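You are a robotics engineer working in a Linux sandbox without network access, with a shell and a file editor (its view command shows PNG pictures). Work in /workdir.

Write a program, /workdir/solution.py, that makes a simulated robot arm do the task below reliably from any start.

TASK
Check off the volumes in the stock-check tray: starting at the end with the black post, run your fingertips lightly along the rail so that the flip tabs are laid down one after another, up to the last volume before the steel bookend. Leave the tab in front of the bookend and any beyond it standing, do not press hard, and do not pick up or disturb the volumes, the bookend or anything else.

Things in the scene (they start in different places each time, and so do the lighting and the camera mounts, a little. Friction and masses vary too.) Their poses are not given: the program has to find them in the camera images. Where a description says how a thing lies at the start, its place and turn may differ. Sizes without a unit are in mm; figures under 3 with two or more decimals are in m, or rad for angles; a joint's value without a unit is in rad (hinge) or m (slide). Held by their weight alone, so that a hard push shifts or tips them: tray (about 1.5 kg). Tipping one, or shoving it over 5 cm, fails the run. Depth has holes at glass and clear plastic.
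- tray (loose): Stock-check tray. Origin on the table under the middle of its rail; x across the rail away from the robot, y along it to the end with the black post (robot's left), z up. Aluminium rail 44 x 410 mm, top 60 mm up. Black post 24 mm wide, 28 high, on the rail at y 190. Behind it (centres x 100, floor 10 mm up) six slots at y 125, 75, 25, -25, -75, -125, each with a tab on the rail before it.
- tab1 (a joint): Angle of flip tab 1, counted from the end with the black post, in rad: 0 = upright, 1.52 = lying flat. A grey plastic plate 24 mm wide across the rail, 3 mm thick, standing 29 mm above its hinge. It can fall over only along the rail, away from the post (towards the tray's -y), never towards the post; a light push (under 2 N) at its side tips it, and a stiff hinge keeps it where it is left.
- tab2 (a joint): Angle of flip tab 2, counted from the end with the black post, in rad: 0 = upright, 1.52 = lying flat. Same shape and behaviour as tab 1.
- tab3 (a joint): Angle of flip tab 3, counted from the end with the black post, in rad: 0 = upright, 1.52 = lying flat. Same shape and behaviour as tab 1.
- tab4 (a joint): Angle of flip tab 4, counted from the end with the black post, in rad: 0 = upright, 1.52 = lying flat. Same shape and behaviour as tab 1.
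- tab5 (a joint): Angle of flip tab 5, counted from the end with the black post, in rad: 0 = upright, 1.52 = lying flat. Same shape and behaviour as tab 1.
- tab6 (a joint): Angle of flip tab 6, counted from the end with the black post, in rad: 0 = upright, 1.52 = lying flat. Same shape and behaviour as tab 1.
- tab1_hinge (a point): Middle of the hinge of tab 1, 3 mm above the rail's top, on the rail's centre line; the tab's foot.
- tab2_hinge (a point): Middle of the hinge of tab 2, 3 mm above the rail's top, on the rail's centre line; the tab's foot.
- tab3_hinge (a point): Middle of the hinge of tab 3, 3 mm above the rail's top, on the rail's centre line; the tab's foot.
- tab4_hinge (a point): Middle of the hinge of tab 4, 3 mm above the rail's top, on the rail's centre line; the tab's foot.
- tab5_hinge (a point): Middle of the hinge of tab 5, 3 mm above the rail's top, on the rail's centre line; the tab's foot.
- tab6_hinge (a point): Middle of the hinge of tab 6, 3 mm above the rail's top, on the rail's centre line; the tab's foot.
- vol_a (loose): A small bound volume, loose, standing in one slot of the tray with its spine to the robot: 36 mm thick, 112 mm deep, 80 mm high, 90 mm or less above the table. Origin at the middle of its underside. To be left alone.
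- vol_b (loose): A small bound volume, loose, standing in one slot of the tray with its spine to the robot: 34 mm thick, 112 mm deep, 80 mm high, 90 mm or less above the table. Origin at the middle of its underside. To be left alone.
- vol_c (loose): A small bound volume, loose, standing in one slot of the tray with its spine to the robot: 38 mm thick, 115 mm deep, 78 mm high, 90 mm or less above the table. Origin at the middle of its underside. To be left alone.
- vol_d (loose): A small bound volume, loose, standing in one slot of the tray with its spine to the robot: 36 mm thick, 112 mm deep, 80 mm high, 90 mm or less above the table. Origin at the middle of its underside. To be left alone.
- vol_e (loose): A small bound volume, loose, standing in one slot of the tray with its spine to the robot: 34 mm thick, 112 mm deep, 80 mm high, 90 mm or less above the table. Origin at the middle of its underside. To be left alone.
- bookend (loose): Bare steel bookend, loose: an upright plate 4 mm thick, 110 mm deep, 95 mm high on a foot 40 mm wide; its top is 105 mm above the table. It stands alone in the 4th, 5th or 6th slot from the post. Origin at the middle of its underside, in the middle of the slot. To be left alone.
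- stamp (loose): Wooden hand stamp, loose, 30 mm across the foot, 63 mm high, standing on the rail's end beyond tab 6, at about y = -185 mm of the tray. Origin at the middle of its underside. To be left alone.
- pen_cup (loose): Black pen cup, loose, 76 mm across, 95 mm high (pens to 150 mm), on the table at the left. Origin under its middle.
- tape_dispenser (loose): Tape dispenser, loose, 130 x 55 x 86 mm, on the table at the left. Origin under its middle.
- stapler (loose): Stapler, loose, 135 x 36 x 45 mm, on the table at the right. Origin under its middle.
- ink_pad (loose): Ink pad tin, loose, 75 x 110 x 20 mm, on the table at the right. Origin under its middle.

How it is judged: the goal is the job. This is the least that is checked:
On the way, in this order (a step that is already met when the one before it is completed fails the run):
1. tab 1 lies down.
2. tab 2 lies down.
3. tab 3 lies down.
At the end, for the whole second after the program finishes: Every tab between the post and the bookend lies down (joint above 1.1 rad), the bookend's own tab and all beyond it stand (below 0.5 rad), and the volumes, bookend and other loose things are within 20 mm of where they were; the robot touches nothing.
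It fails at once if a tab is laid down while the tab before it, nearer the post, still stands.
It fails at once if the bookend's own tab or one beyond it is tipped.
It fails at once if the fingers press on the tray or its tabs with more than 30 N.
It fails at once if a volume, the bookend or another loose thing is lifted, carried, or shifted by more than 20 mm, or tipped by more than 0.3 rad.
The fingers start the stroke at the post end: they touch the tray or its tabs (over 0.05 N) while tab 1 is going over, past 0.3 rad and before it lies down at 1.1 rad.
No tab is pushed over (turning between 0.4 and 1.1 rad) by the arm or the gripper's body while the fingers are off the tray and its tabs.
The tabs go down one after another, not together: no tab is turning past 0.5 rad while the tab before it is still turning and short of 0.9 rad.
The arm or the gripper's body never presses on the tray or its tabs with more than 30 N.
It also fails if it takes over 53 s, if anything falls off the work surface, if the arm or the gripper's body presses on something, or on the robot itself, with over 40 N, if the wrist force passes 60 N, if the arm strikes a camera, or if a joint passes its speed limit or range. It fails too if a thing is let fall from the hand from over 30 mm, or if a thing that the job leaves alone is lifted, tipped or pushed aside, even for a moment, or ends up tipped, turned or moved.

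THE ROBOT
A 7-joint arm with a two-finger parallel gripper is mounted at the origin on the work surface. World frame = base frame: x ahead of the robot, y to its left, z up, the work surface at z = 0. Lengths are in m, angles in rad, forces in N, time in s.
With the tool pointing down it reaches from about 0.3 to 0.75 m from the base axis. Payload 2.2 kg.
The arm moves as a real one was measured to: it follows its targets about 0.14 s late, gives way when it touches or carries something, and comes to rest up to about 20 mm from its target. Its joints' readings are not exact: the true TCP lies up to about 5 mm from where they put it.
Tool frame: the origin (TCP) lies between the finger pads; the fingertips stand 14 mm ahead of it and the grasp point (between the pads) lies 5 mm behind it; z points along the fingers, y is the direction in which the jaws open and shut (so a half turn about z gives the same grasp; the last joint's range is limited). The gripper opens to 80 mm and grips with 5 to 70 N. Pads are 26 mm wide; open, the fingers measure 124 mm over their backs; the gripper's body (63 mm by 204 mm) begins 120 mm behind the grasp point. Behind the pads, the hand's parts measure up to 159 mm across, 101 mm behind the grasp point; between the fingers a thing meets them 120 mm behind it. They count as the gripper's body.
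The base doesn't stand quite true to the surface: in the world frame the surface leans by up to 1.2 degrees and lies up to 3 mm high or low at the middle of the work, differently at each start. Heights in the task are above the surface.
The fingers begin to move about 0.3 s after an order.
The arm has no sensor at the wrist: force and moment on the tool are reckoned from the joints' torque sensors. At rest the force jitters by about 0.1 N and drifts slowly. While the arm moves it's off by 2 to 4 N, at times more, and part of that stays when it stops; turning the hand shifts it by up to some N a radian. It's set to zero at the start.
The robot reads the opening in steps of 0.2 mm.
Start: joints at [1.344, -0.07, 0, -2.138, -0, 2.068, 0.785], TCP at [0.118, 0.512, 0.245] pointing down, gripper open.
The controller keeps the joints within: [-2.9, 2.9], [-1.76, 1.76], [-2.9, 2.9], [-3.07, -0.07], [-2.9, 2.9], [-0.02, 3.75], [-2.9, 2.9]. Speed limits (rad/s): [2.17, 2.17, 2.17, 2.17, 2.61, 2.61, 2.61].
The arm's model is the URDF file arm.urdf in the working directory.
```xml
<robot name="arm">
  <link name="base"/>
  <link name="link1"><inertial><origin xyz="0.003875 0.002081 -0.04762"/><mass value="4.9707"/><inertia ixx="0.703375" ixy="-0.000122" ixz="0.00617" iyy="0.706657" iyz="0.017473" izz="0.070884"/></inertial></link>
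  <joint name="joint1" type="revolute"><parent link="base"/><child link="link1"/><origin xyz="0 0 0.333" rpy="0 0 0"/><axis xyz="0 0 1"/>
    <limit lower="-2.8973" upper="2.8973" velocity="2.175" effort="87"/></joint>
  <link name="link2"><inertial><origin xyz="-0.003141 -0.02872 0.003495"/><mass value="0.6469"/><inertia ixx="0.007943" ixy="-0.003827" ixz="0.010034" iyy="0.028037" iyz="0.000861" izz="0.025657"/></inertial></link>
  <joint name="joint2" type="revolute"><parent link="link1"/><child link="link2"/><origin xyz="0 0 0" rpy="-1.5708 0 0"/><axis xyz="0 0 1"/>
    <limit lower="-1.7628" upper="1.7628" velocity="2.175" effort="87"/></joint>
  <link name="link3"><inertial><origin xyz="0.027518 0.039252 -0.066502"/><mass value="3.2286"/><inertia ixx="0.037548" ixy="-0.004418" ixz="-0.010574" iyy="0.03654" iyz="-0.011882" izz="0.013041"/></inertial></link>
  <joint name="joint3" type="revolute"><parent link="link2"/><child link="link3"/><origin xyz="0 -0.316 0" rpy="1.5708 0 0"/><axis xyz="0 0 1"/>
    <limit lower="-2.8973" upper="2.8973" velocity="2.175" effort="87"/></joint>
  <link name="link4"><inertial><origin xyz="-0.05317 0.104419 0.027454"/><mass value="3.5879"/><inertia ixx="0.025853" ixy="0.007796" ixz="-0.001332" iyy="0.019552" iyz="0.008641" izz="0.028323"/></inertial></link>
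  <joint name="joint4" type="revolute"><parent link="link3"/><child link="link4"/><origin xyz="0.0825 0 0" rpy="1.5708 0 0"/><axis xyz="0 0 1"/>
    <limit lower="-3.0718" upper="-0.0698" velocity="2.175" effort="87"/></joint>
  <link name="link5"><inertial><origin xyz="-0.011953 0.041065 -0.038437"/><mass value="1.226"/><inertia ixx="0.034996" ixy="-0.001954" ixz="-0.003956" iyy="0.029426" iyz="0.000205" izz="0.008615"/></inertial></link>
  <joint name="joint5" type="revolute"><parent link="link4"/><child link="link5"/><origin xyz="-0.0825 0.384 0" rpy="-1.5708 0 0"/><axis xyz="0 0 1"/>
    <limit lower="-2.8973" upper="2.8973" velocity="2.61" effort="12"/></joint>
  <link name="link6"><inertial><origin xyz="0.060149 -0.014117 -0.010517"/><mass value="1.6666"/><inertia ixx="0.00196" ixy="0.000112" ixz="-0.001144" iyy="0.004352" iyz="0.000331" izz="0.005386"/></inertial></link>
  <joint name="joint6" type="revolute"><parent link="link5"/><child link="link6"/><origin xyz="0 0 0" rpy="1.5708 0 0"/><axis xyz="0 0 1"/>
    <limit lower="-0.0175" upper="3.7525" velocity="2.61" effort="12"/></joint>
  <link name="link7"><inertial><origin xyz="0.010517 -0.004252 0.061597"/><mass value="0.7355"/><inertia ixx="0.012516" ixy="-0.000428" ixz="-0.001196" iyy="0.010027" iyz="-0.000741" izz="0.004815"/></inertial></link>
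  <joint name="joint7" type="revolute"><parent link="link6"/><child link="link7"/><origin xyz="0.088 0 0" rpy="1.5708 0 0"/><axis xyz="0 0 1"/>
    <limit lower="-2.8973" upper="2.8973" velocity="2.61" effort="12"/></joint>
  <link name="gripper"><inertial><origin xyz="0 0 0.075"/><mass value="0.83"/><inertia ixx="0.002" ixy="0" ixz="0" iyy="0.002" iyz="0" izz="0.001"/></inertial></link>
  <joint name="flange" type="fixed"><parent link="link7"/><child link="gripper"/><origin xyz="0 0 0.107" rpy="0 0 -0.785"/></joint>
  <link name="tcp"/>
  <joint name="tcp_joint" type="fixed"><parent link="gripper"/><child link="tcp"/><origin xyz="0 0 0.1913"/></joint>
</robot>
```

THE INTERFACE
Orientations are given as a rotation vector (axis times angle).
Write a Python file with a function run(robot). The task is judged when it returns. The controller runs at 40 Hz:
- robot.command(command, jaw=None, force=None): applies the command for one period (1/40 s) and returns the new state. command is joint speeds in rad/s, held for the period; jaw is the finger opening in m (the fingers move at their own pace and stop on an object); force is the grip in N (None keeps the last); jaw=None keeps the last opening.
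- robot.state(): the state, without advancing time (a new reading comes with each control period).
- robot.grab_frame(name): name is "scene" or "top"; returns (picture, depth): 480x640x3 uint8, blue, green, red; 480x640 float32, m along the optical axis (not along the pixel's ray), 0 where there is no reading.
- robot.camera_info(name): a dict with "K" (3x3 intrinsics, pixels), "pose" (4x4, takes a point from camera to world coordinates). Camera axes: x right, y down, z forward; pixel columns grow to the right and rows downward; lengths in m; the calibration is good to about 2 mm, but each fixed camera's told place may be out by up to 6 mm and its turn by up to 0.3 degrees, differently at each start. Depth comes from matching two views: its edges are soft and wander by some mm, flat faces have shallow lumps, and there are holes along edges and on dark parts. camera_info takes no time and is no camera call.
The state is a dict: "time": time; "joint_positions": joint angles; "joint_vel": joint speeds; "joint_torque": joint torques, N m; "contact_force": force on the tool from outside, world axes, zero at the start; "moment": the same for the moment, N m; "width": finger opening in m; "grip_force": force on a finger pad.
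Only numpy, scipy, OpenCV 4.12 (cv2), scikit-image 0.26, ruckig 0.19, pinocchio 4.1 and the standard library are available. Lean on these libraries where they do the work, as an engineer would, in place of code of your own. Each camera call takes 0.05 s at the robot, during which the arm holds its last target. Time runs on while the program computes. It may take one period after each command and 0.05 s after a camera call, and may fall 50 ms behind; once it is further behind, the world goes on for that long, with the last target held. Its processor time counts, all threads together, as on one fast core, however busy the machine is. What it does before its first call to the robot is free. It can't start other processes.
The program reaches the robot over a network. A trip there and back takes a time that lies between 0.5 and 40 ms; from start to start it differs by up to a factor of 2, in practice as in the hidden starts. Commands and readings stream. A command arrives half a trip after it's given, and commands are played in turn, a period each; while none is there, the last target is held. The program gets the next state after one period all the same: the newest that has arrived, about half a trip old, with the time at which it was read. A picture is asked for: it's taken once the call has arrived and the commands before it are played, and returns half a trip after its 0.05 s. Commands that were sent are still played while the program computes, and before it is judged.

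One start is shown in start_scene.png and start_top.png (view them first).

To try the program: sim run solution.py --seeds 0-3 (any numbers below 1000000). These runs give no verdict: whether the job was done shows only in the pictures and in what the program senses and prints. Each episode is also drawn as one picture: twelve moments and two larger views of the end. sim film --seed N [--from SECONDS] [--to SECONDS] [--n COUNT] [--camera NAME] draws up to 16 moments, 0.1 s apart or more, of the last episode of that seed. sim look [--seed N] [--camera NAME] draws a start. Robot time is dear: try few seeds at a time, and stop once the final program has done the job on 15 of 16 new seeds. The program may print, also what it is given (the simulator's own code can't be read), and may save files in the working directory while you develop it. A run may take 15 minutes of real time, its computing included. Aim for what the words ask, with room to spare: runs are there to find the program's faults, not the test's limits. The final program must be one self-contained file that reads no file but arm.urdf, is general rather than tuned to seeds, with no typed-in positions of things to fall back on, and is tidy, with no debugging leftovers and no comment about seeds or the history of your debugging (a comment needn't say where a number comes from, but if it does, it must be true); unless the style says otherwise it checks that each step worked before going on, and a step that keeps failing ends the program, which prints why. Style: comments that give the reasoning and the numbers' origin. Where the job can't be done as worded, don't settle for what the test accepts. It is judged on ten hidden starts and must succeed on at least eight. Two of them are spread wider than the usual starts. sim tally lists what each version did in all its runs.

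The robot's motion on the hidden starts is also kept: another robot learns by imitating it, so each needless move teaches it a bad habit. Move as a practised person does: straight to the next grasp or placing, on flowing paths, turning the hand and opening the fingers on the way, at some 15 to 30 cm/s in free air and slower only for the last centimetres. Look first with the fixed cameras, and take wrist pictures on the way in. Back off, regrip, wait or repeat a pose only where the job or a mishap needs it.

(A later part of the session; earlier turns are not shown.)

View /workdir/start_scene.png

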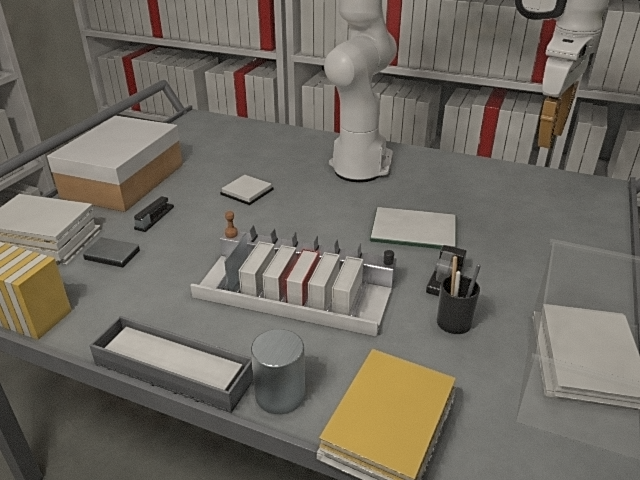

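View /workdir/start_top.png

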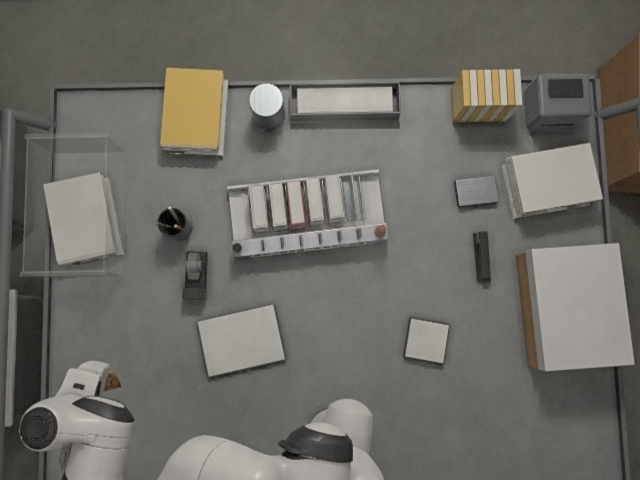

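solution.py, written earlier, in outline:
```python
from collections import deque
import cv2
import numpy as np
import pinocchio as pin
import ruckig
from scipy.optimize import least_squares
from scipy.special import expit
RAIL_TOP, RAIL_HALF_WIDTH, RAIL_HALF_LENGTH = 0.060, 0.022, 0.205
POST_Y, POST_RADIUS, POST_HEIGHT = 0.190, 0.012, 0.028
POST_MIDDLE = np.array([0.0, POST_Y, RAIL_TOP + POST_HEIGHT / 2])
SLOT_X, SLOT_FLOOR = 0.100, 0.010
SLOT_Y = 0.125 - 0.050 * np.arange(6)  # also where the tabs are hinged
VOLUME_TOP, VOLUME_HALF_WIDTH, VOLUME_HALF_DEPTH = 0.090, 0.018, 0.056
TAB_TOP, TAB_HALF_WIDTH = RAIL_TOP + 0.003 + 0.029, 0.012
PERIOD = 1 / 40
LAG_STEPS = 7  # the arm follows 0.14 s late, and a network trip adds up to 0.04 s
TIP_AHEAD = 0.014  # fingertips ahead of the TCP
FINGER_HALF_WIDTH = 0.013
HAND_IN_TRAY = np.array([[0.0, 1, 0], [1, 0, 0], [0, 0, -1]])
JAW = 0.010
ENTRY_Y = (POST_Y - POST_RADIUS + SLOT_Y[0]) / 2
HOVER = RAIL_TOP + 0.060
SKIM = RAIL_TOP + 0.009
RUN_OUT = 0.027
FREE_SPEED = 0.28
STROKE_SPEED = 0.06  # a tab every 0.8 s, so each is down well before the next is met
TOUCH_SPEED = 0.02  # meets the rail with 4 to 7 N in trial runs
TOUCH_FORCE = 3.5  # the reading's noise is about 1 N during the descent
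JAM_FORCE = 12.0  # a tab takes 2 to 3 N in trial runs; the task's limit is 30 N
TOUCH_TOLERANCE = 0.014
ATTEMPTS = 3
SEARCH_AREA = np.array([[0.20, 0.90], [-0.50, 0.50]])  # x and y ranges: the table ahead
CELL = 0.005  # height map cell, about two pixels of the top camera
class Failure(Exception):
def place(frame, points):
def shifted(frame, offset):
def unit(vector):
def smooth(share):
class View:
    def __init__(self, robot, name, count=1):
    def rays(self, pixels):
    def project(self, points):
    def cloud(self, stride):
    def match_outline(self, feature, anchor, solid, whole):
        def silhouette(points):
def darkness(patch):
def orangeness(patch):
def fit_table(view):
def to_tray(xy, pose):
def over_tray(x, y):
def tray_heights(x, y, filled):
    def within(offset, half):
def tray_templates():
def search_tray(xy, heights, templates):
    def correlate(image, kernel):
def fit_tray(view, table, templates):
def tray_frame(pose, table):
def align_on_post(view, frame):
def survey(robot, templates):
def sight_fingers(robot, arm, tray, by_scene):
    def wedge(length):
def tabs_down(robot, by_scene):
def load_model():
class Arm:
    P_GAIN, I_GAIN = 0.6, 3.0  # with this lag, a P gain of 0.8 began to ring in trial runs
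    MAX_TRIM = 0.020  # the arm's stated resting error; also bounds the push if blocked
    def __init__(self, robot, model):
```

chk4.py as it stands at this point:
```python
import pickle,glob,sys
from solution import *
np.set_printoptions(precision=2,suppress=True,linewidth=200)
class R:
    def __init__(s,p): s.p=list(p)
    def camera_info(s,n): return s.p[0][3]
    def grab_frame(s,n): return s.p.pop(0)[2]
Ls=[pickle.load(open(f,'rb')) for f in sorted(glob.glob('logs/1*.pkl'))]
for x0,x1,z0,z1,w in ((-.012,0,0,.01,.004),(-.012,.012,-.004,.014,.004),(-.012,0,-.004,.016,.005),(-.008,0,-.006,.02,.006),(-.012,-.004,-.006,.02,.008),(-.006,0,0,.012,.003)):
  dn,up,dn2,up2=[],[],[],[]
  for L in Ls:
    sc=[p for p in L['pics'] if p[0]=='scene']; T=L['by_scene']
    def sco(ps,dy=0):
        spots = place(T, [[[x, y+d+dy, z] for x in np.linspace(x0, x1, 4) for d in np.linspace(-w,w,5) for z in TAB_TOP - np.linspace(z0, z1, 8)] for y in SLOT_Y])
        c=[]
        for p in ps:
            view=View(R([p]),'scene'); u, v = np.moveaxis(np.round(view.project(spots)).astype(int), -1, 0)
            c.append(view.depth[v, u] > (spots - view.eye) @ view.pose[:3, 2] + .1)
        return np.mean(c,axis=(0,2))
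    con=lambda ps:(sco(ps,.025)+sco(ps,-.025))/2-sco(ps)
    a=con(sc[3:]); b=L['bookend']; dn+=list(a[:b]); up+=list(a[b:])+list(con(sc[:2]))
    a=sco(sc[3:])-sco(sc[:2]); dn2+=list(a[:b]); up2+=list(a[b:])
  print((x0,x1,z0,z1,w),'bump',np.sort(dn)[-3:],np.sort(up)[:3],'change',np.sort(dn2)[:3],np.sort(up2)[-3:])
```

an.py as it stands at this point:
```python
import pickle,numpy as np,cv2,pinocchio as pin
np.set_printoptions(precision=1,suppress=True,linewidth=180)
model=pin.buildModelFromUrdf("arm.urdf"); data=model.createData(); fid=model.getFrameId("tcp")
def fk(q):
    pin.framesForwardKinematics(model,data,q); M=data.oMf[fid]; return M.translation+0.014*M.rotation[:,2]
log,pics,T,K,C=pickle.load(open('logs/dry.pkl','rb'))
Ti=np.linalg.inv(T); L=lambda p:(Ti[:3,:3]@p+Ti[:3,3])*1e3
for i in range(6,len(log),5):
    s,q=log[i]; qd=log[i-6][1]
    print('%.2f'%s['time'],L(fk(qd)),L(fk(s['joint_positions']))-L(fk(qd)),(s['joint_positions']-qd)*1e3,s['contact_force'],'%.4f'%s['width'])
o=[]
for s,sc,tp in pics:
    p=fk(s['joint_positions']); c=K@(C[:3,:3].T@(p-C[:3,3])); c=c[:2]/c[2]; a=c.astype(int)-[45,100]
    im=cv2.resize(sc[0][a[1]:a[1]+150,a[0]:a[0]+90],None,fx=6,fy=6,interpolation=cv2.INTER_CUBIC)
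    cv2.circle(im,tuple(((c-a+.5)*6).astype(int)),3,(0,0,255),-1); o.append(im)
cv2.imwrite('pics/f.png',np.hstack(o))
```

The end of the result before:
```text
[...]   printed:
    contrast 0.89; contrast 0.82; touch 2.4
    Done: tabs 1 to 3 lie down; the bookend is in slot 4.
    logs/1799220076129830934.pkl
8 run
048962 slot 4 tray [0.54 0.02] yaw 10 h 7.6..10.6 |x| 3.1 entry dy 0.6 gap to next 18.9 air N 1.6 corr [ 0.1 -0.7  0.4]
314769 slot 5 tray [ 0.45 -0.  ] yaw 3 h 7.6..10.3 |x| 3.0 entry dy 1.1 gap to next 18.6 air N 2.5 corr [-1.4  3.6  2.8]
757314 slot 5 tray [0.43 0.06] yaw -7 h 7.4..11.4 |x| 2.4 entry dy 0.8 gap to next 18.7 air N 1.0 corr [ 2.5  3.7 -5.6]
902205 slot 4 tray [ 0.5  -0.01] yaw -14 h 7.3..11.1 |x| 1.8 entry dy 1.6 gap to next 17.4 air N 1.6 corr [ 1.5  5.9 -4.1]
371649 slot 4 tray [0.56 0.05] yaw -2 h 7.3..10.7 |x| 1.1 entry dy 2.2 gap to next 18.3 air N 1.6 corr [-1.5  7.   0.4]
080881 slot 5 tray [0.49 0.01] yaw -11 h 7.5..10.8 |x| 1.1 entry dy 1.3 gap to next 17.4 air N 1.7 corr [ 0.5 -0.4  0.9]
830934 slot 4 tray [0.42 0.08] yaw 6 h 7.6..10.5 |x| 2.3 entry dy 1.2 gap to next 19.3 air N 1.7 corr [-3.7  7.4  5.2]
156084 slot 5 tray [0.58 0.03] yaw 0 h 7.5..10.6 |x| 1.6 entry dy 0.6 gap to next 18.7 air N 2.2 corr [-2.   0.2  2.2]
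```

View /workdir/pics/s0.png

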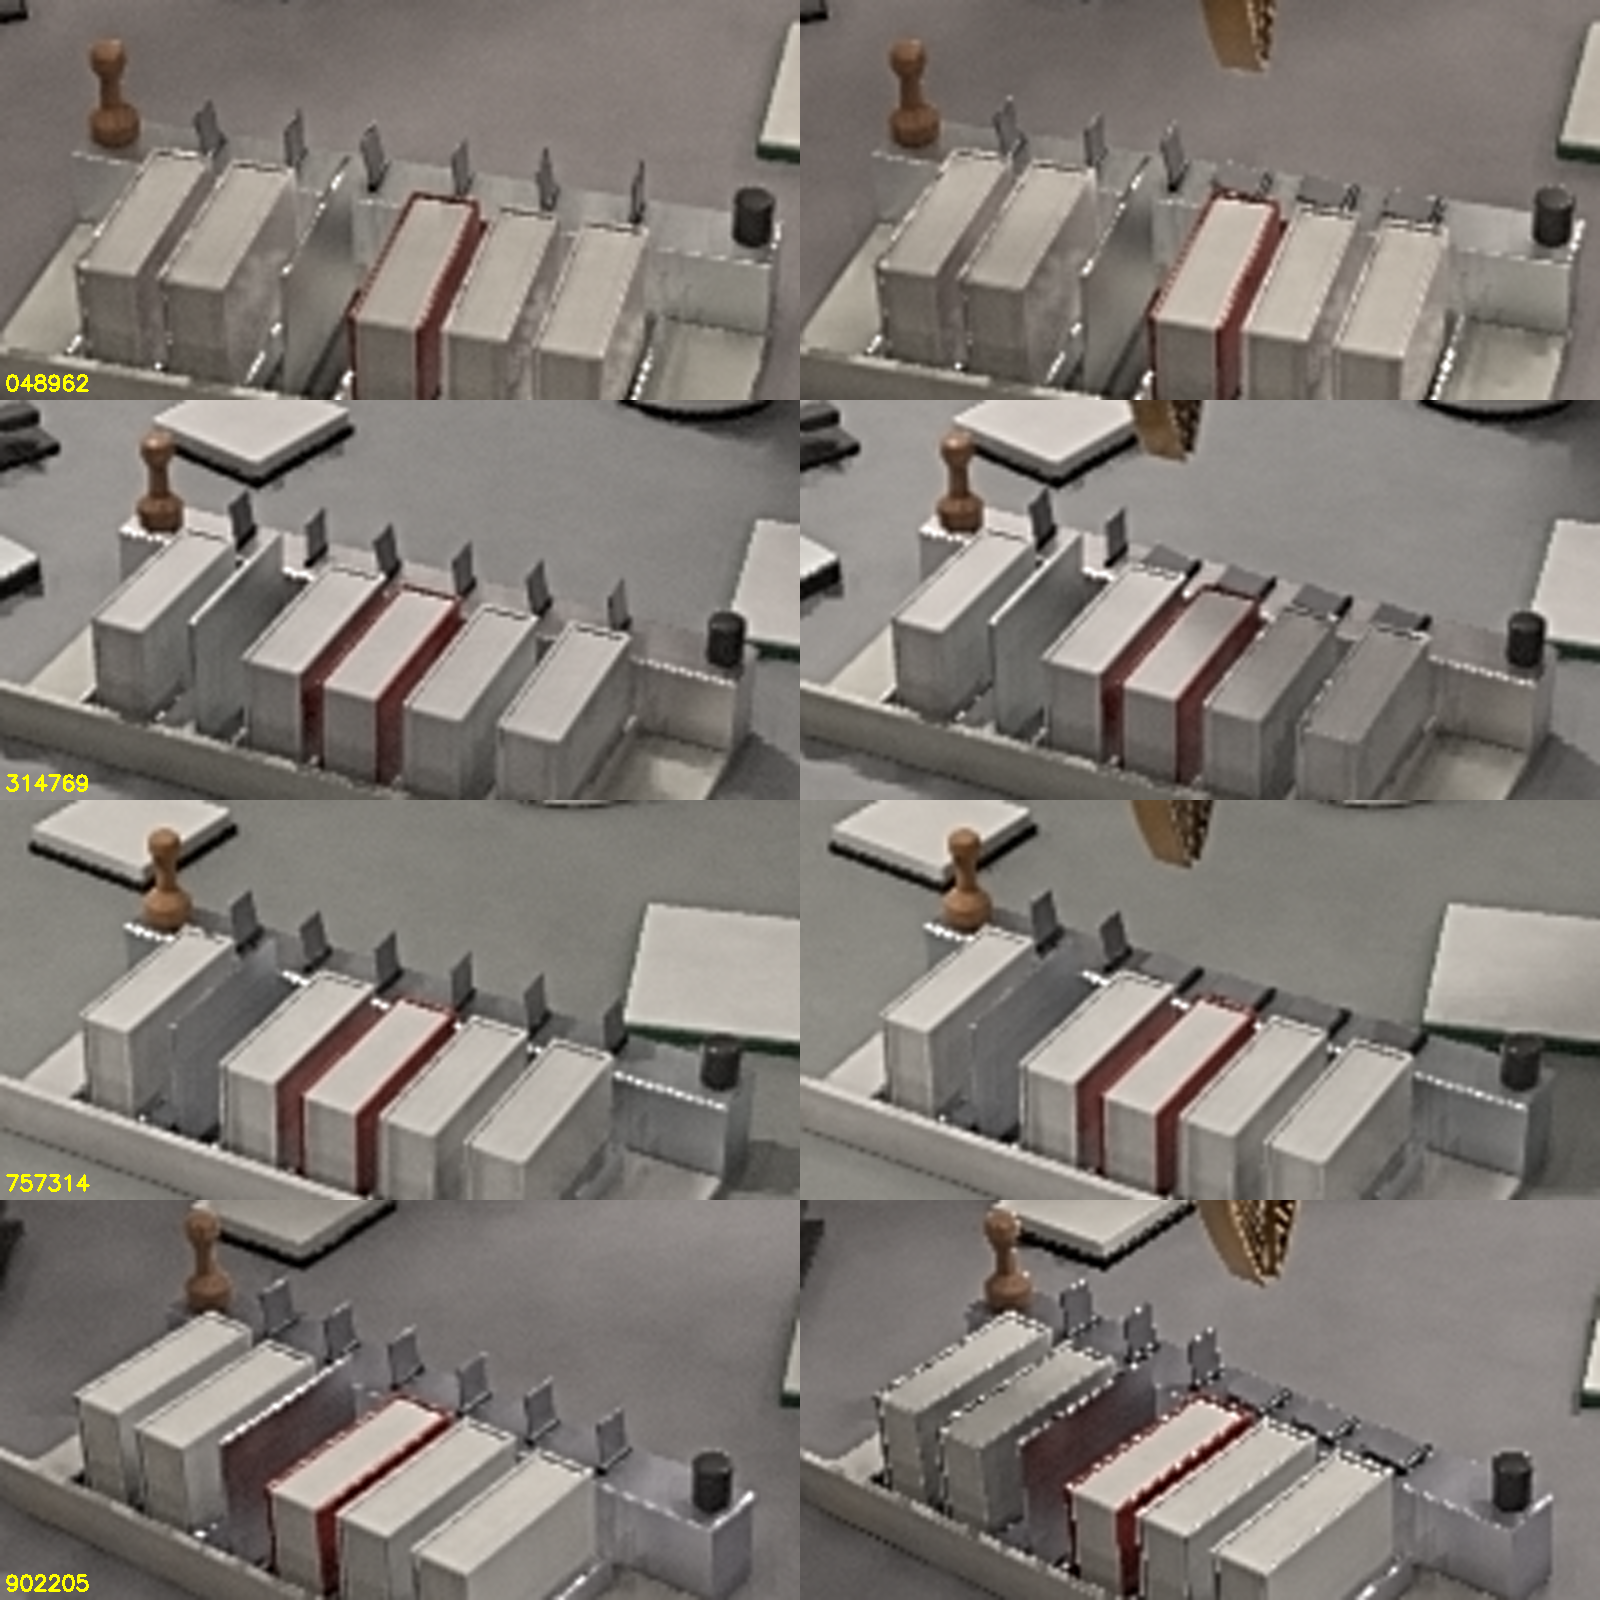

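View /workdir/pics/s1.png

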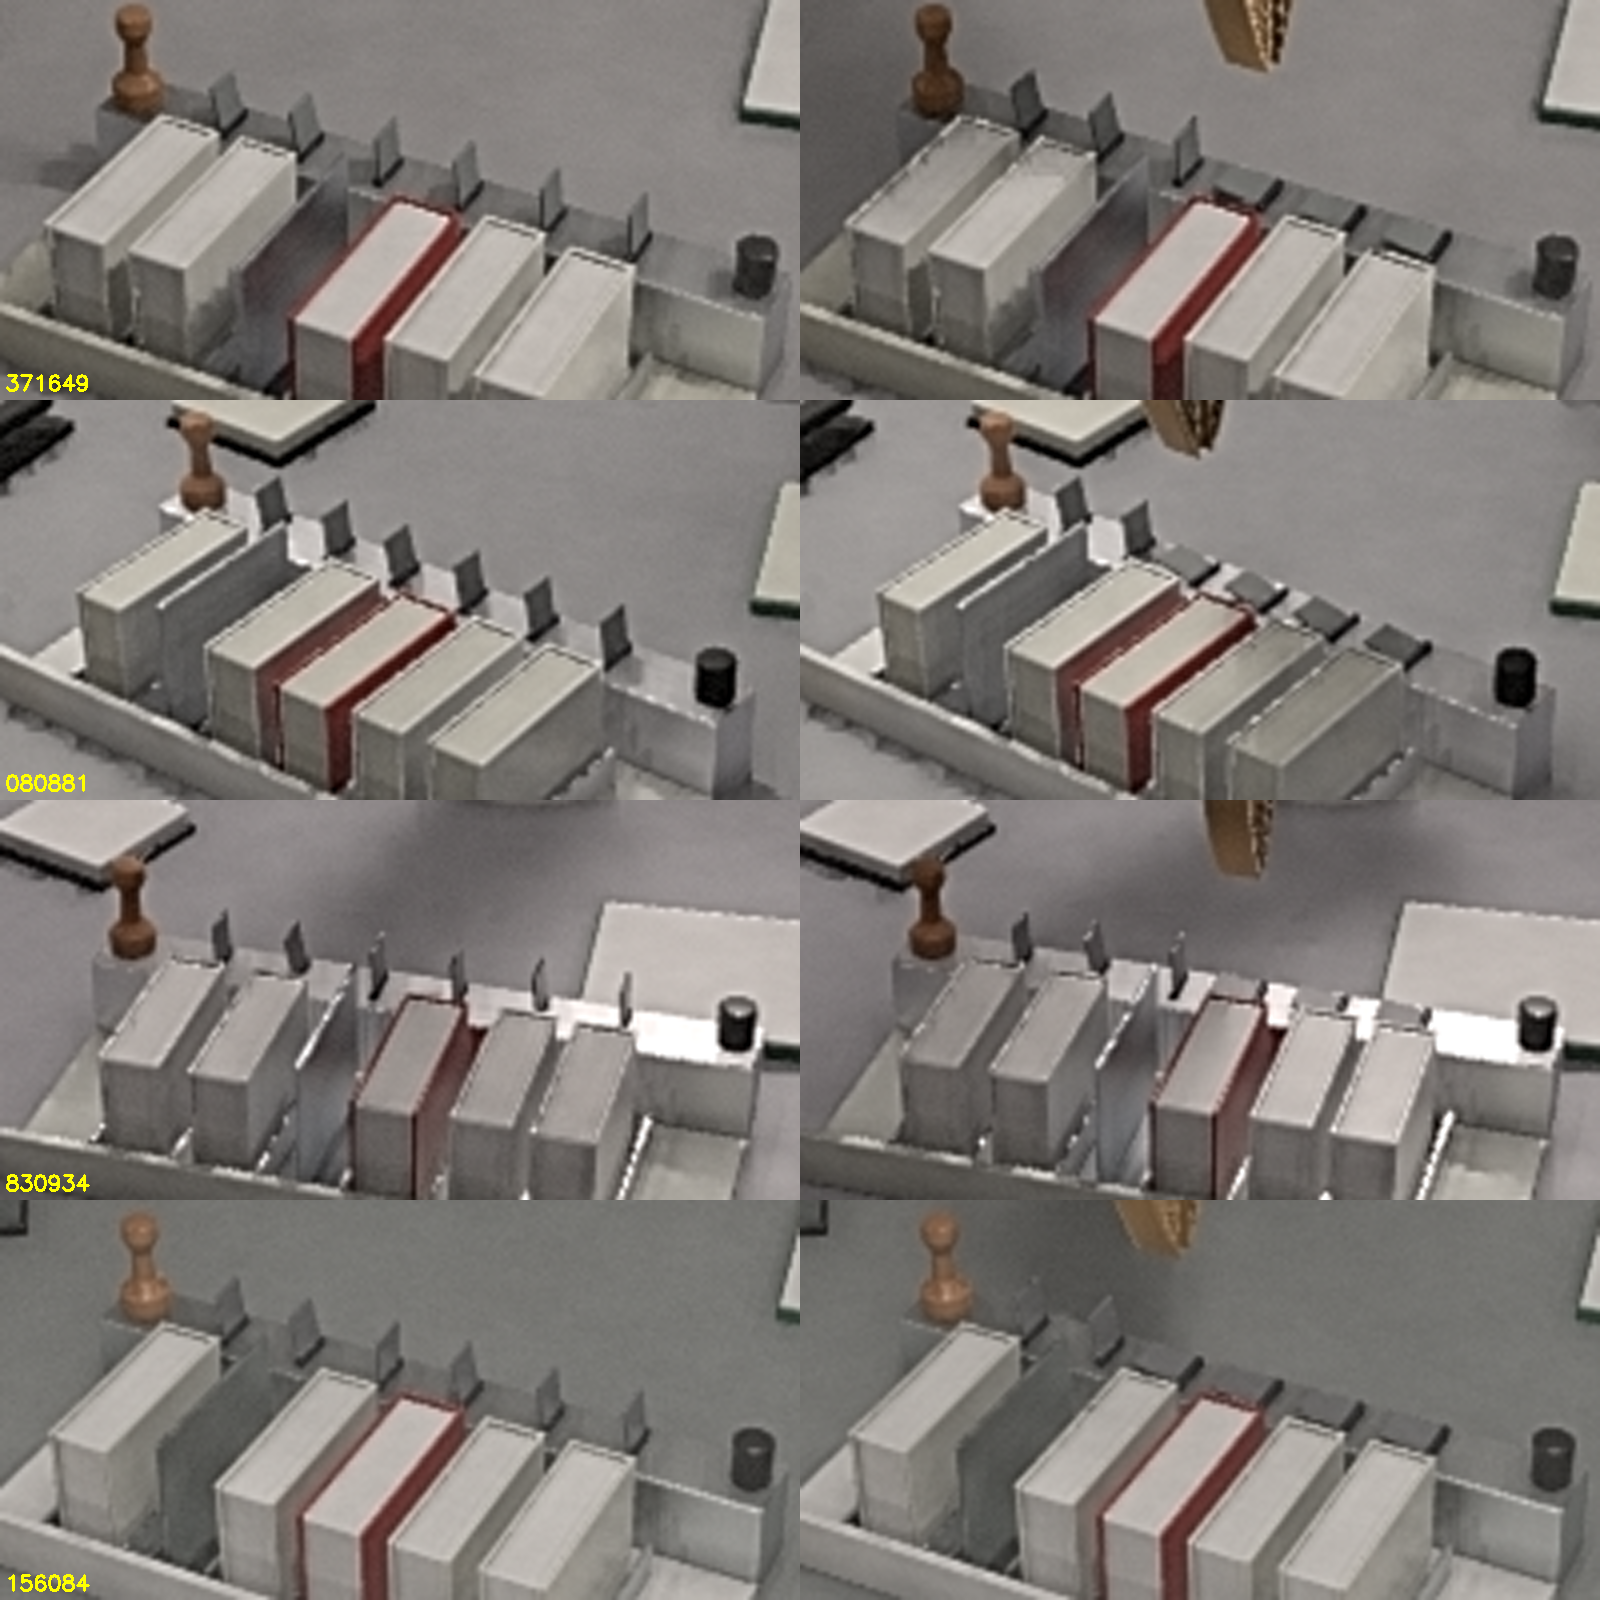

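```bash
cd /workdir; cp old/*.pkl logs/; sed -i 's/^for x0,x1,z0,z1,w in .*/for x0,x1,z0,z1,w in ((-.012,0,0,.01,.004),(-.012,0,-.004,.016,.005),(-.012,.004,0,.014,.006),(-.012,.004,0,.014,.009),(-.008,0,-.006,.02,.006),(-.008,.004,-.004,.016,.008),(-.006,0,0,.012,.003)):/' chk4.py; python3 chk4.py
cat > t5.py <<'E'
import pickle,glob
from solution import *
np.set_printoptions(precision=1,suppress=True,linewidth=200)
class R:
    def __init__(s,p): s.p=list(p)
    def camera_info(s,n): return s.p[0][3]
    def grab_frame(s,n): return s.p.pop(0)[2]
ims=[]
for f in sorted(glob.glob('logs/1*.pkl'))[-12:]:
    L=pickle.load(open(f,'rb')); c=L['cmd']; m=place(np.linalg.inv(L['tray']),[x[2][:3,3] for x in c])*1e3; i,k=L['touch_i'],L['fd_i']
    F=np.array([x[0]['contact_force'][2] for x in c]); F=F-np.median(F[k:i-4])
    print(f[-10:-4],'F',F[i-5:i+2],'z',m[i-5:i+2,2]-60,'min air step',(-np.diff(m[k+8:i-4,2])).min().round(2))
    if f[-10:-4] in('080881','314769','757314','467203'):
        sc=[p for p in L['pics'] if p[0]=='scene']; T=L['by_scene']; v=View(R(sc[-3:]),'scene',3); oo=v.project(place(T,[0,.07,.07])).astype(int)-[65,30]
        im=cv2.resize(v.picture[oo[1]:oo[1]+55,oo[0]:oo[0]+130].astype(np.uint8),None,fx=10,fy=10,interpolation=cv2.INTER_CUBIC)
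        for y in SLOT_Y[:4]:
            for a,col in((0,(255,255,255)),(1.1,(0,0,255)),(1.4,(0,255,0))):
                r=.029*(a>0); q=v.project(place(T,[[x,y-r*np.sin(a),.063+r*np.cos(a)] for x in(-.012,.012)])); cv2.polylines(im,[((q-oo+.5)*10).astype(np.int32)],False,col,1)
        q=v.project(place(T,[[.012*np.cos(a),.19+.012*np.sin(a),z] for a in np.arange(0,6.3,.3) for z in(.06,.088)])); cv2.polylines(im,[cv2.convexHull(((q-oo+.5)*10).astype(np.int32))],True,(0,255,255),1)
        ims.append(im)
cv2.imwrite('pics/f.png',np.vstack(ims))
E
python3 t5.py
```

View /workdir/pics/f.png

```text
(-0.012, 0, 0, 0.01, 0.004) bump [0.17 0.24 0.28] [0.14 0.17 0.2 ] change [0.3  0.43 0.44] [0.13 0.15 0.24]
(-0.012, 0, -0.004, 0.016, 0.005) bump [0.15 0.16 0.17] [0.16 0.22 0.25] change [0.27 0.35 0.38] [0.14 0.16 0.17]
(-0.012, 0.004, 0, 0.014, 0.006) bump [0.19 0.22 0.23] [0.13 0.18 0.23] change [0.27 0.31 0.32] [0.1  0.11 0.12]
(-0.012, 0.004, 0, 0.014, 0.009) bump [0.17 0.2  0.2 ] [0.09 0.14 0.15] change [0.24 0.27 0.29] [0.1  0.1  0.11]
(-0.008, 0, -0.006, 0.02, 0.006) bump [0.12 0.13 0.16] [0.19 0.26 0.27] change [0.21 0.29 0.3 ] [0.11 0.12 0.16]
(-0.008, 0.004, -0.004, 0.016, 0.008) bump [0.15 0.18 0.2 ] [0.22 0.24 0.25] change [0.25 0.28 0.31] [0.1  0.12 0.12]
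(-0.006, 0, 0, 0.012, 0.003) bump [0.27 0.31 0.32] [0.23 0.31 0.32] change [0.27 0.3  0.32] [0.09 0.1  0.13]
652758 F [0.4 0.3 0.1 3.1 5.1 5.3 5.1] z [ 1.3  0.9  0.5  0.1  0.  -0.  -0. ] min air step 0.14
119546 F [ 0.  -0.1  0.8  5.8  7.   7.   6.9] z [1.6 1.1 0.5 0.1 0.  0.  0. ] min air step 0.14
271277 F [-1.3 -0.9  1.8  5.1  5.7  5.3  5.4] z [1.1 0.6 0.2 0.  0.  0.  0. ] min air step 0.15
467203 F [-0.1 -0.1  0.6  3.7  6.1  6.2  6. ] z [ 1.3  0.9  0.5  0.1  0.  -0.  -0. ] min air step 0.13
048962 F [-0.6 -0.4  0.4  5.   6.9  7.6  7. ] z [ 1.4  1.   0.5  0.1  0.  -0.  -0. ] min air step 0.06
314769 F [-0.6 -0.3  0.7  5.9  8.7  9.5  9.1] z [ 1.5  1.1  0.6  0.2  0.  -0.  -0. ] min air step 0.08
757314 F [-0.1  0.  -0.2  3.2  6.8  7.   7.1] z [ 1.7  1.2  0.7  0.2  0.  -0.  -0. ] min air step 0.04
902205 F [ 0.2  0.3 -0.1  2.8  5.9  6.6  6.8] z [ 1.4  1.   0.6  0.2  0.  -0.  -0. ] min air step 0.03
371649 F [0.7 0.2 0.5 3.5 5.9 6.4 6.2] z [ 1.5  1.1  0.6  0.2  0.  -0.  -0. ] min air step 0.06
080881 F [-0.7 -0.2  1.2  5.3  7.3  7.2  7. ] z [ 1.4  0.9  0.5  0.1  0.  -0.  -0. ] min air step 0.04
830934 F [-1.1 -1.  -0.4  5.4  8.7  8.6  8.2] z [ 1.8  1.2  0.6  0.2  0.  -0.  -0. ] min air step 0.02
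156084 F [1.3 1.3 0.6 2.  6.2 6.1 5.4] z [ 1.8  1.3  0.8  0.3  0.  -0.   0. ] min air step 0.13
```

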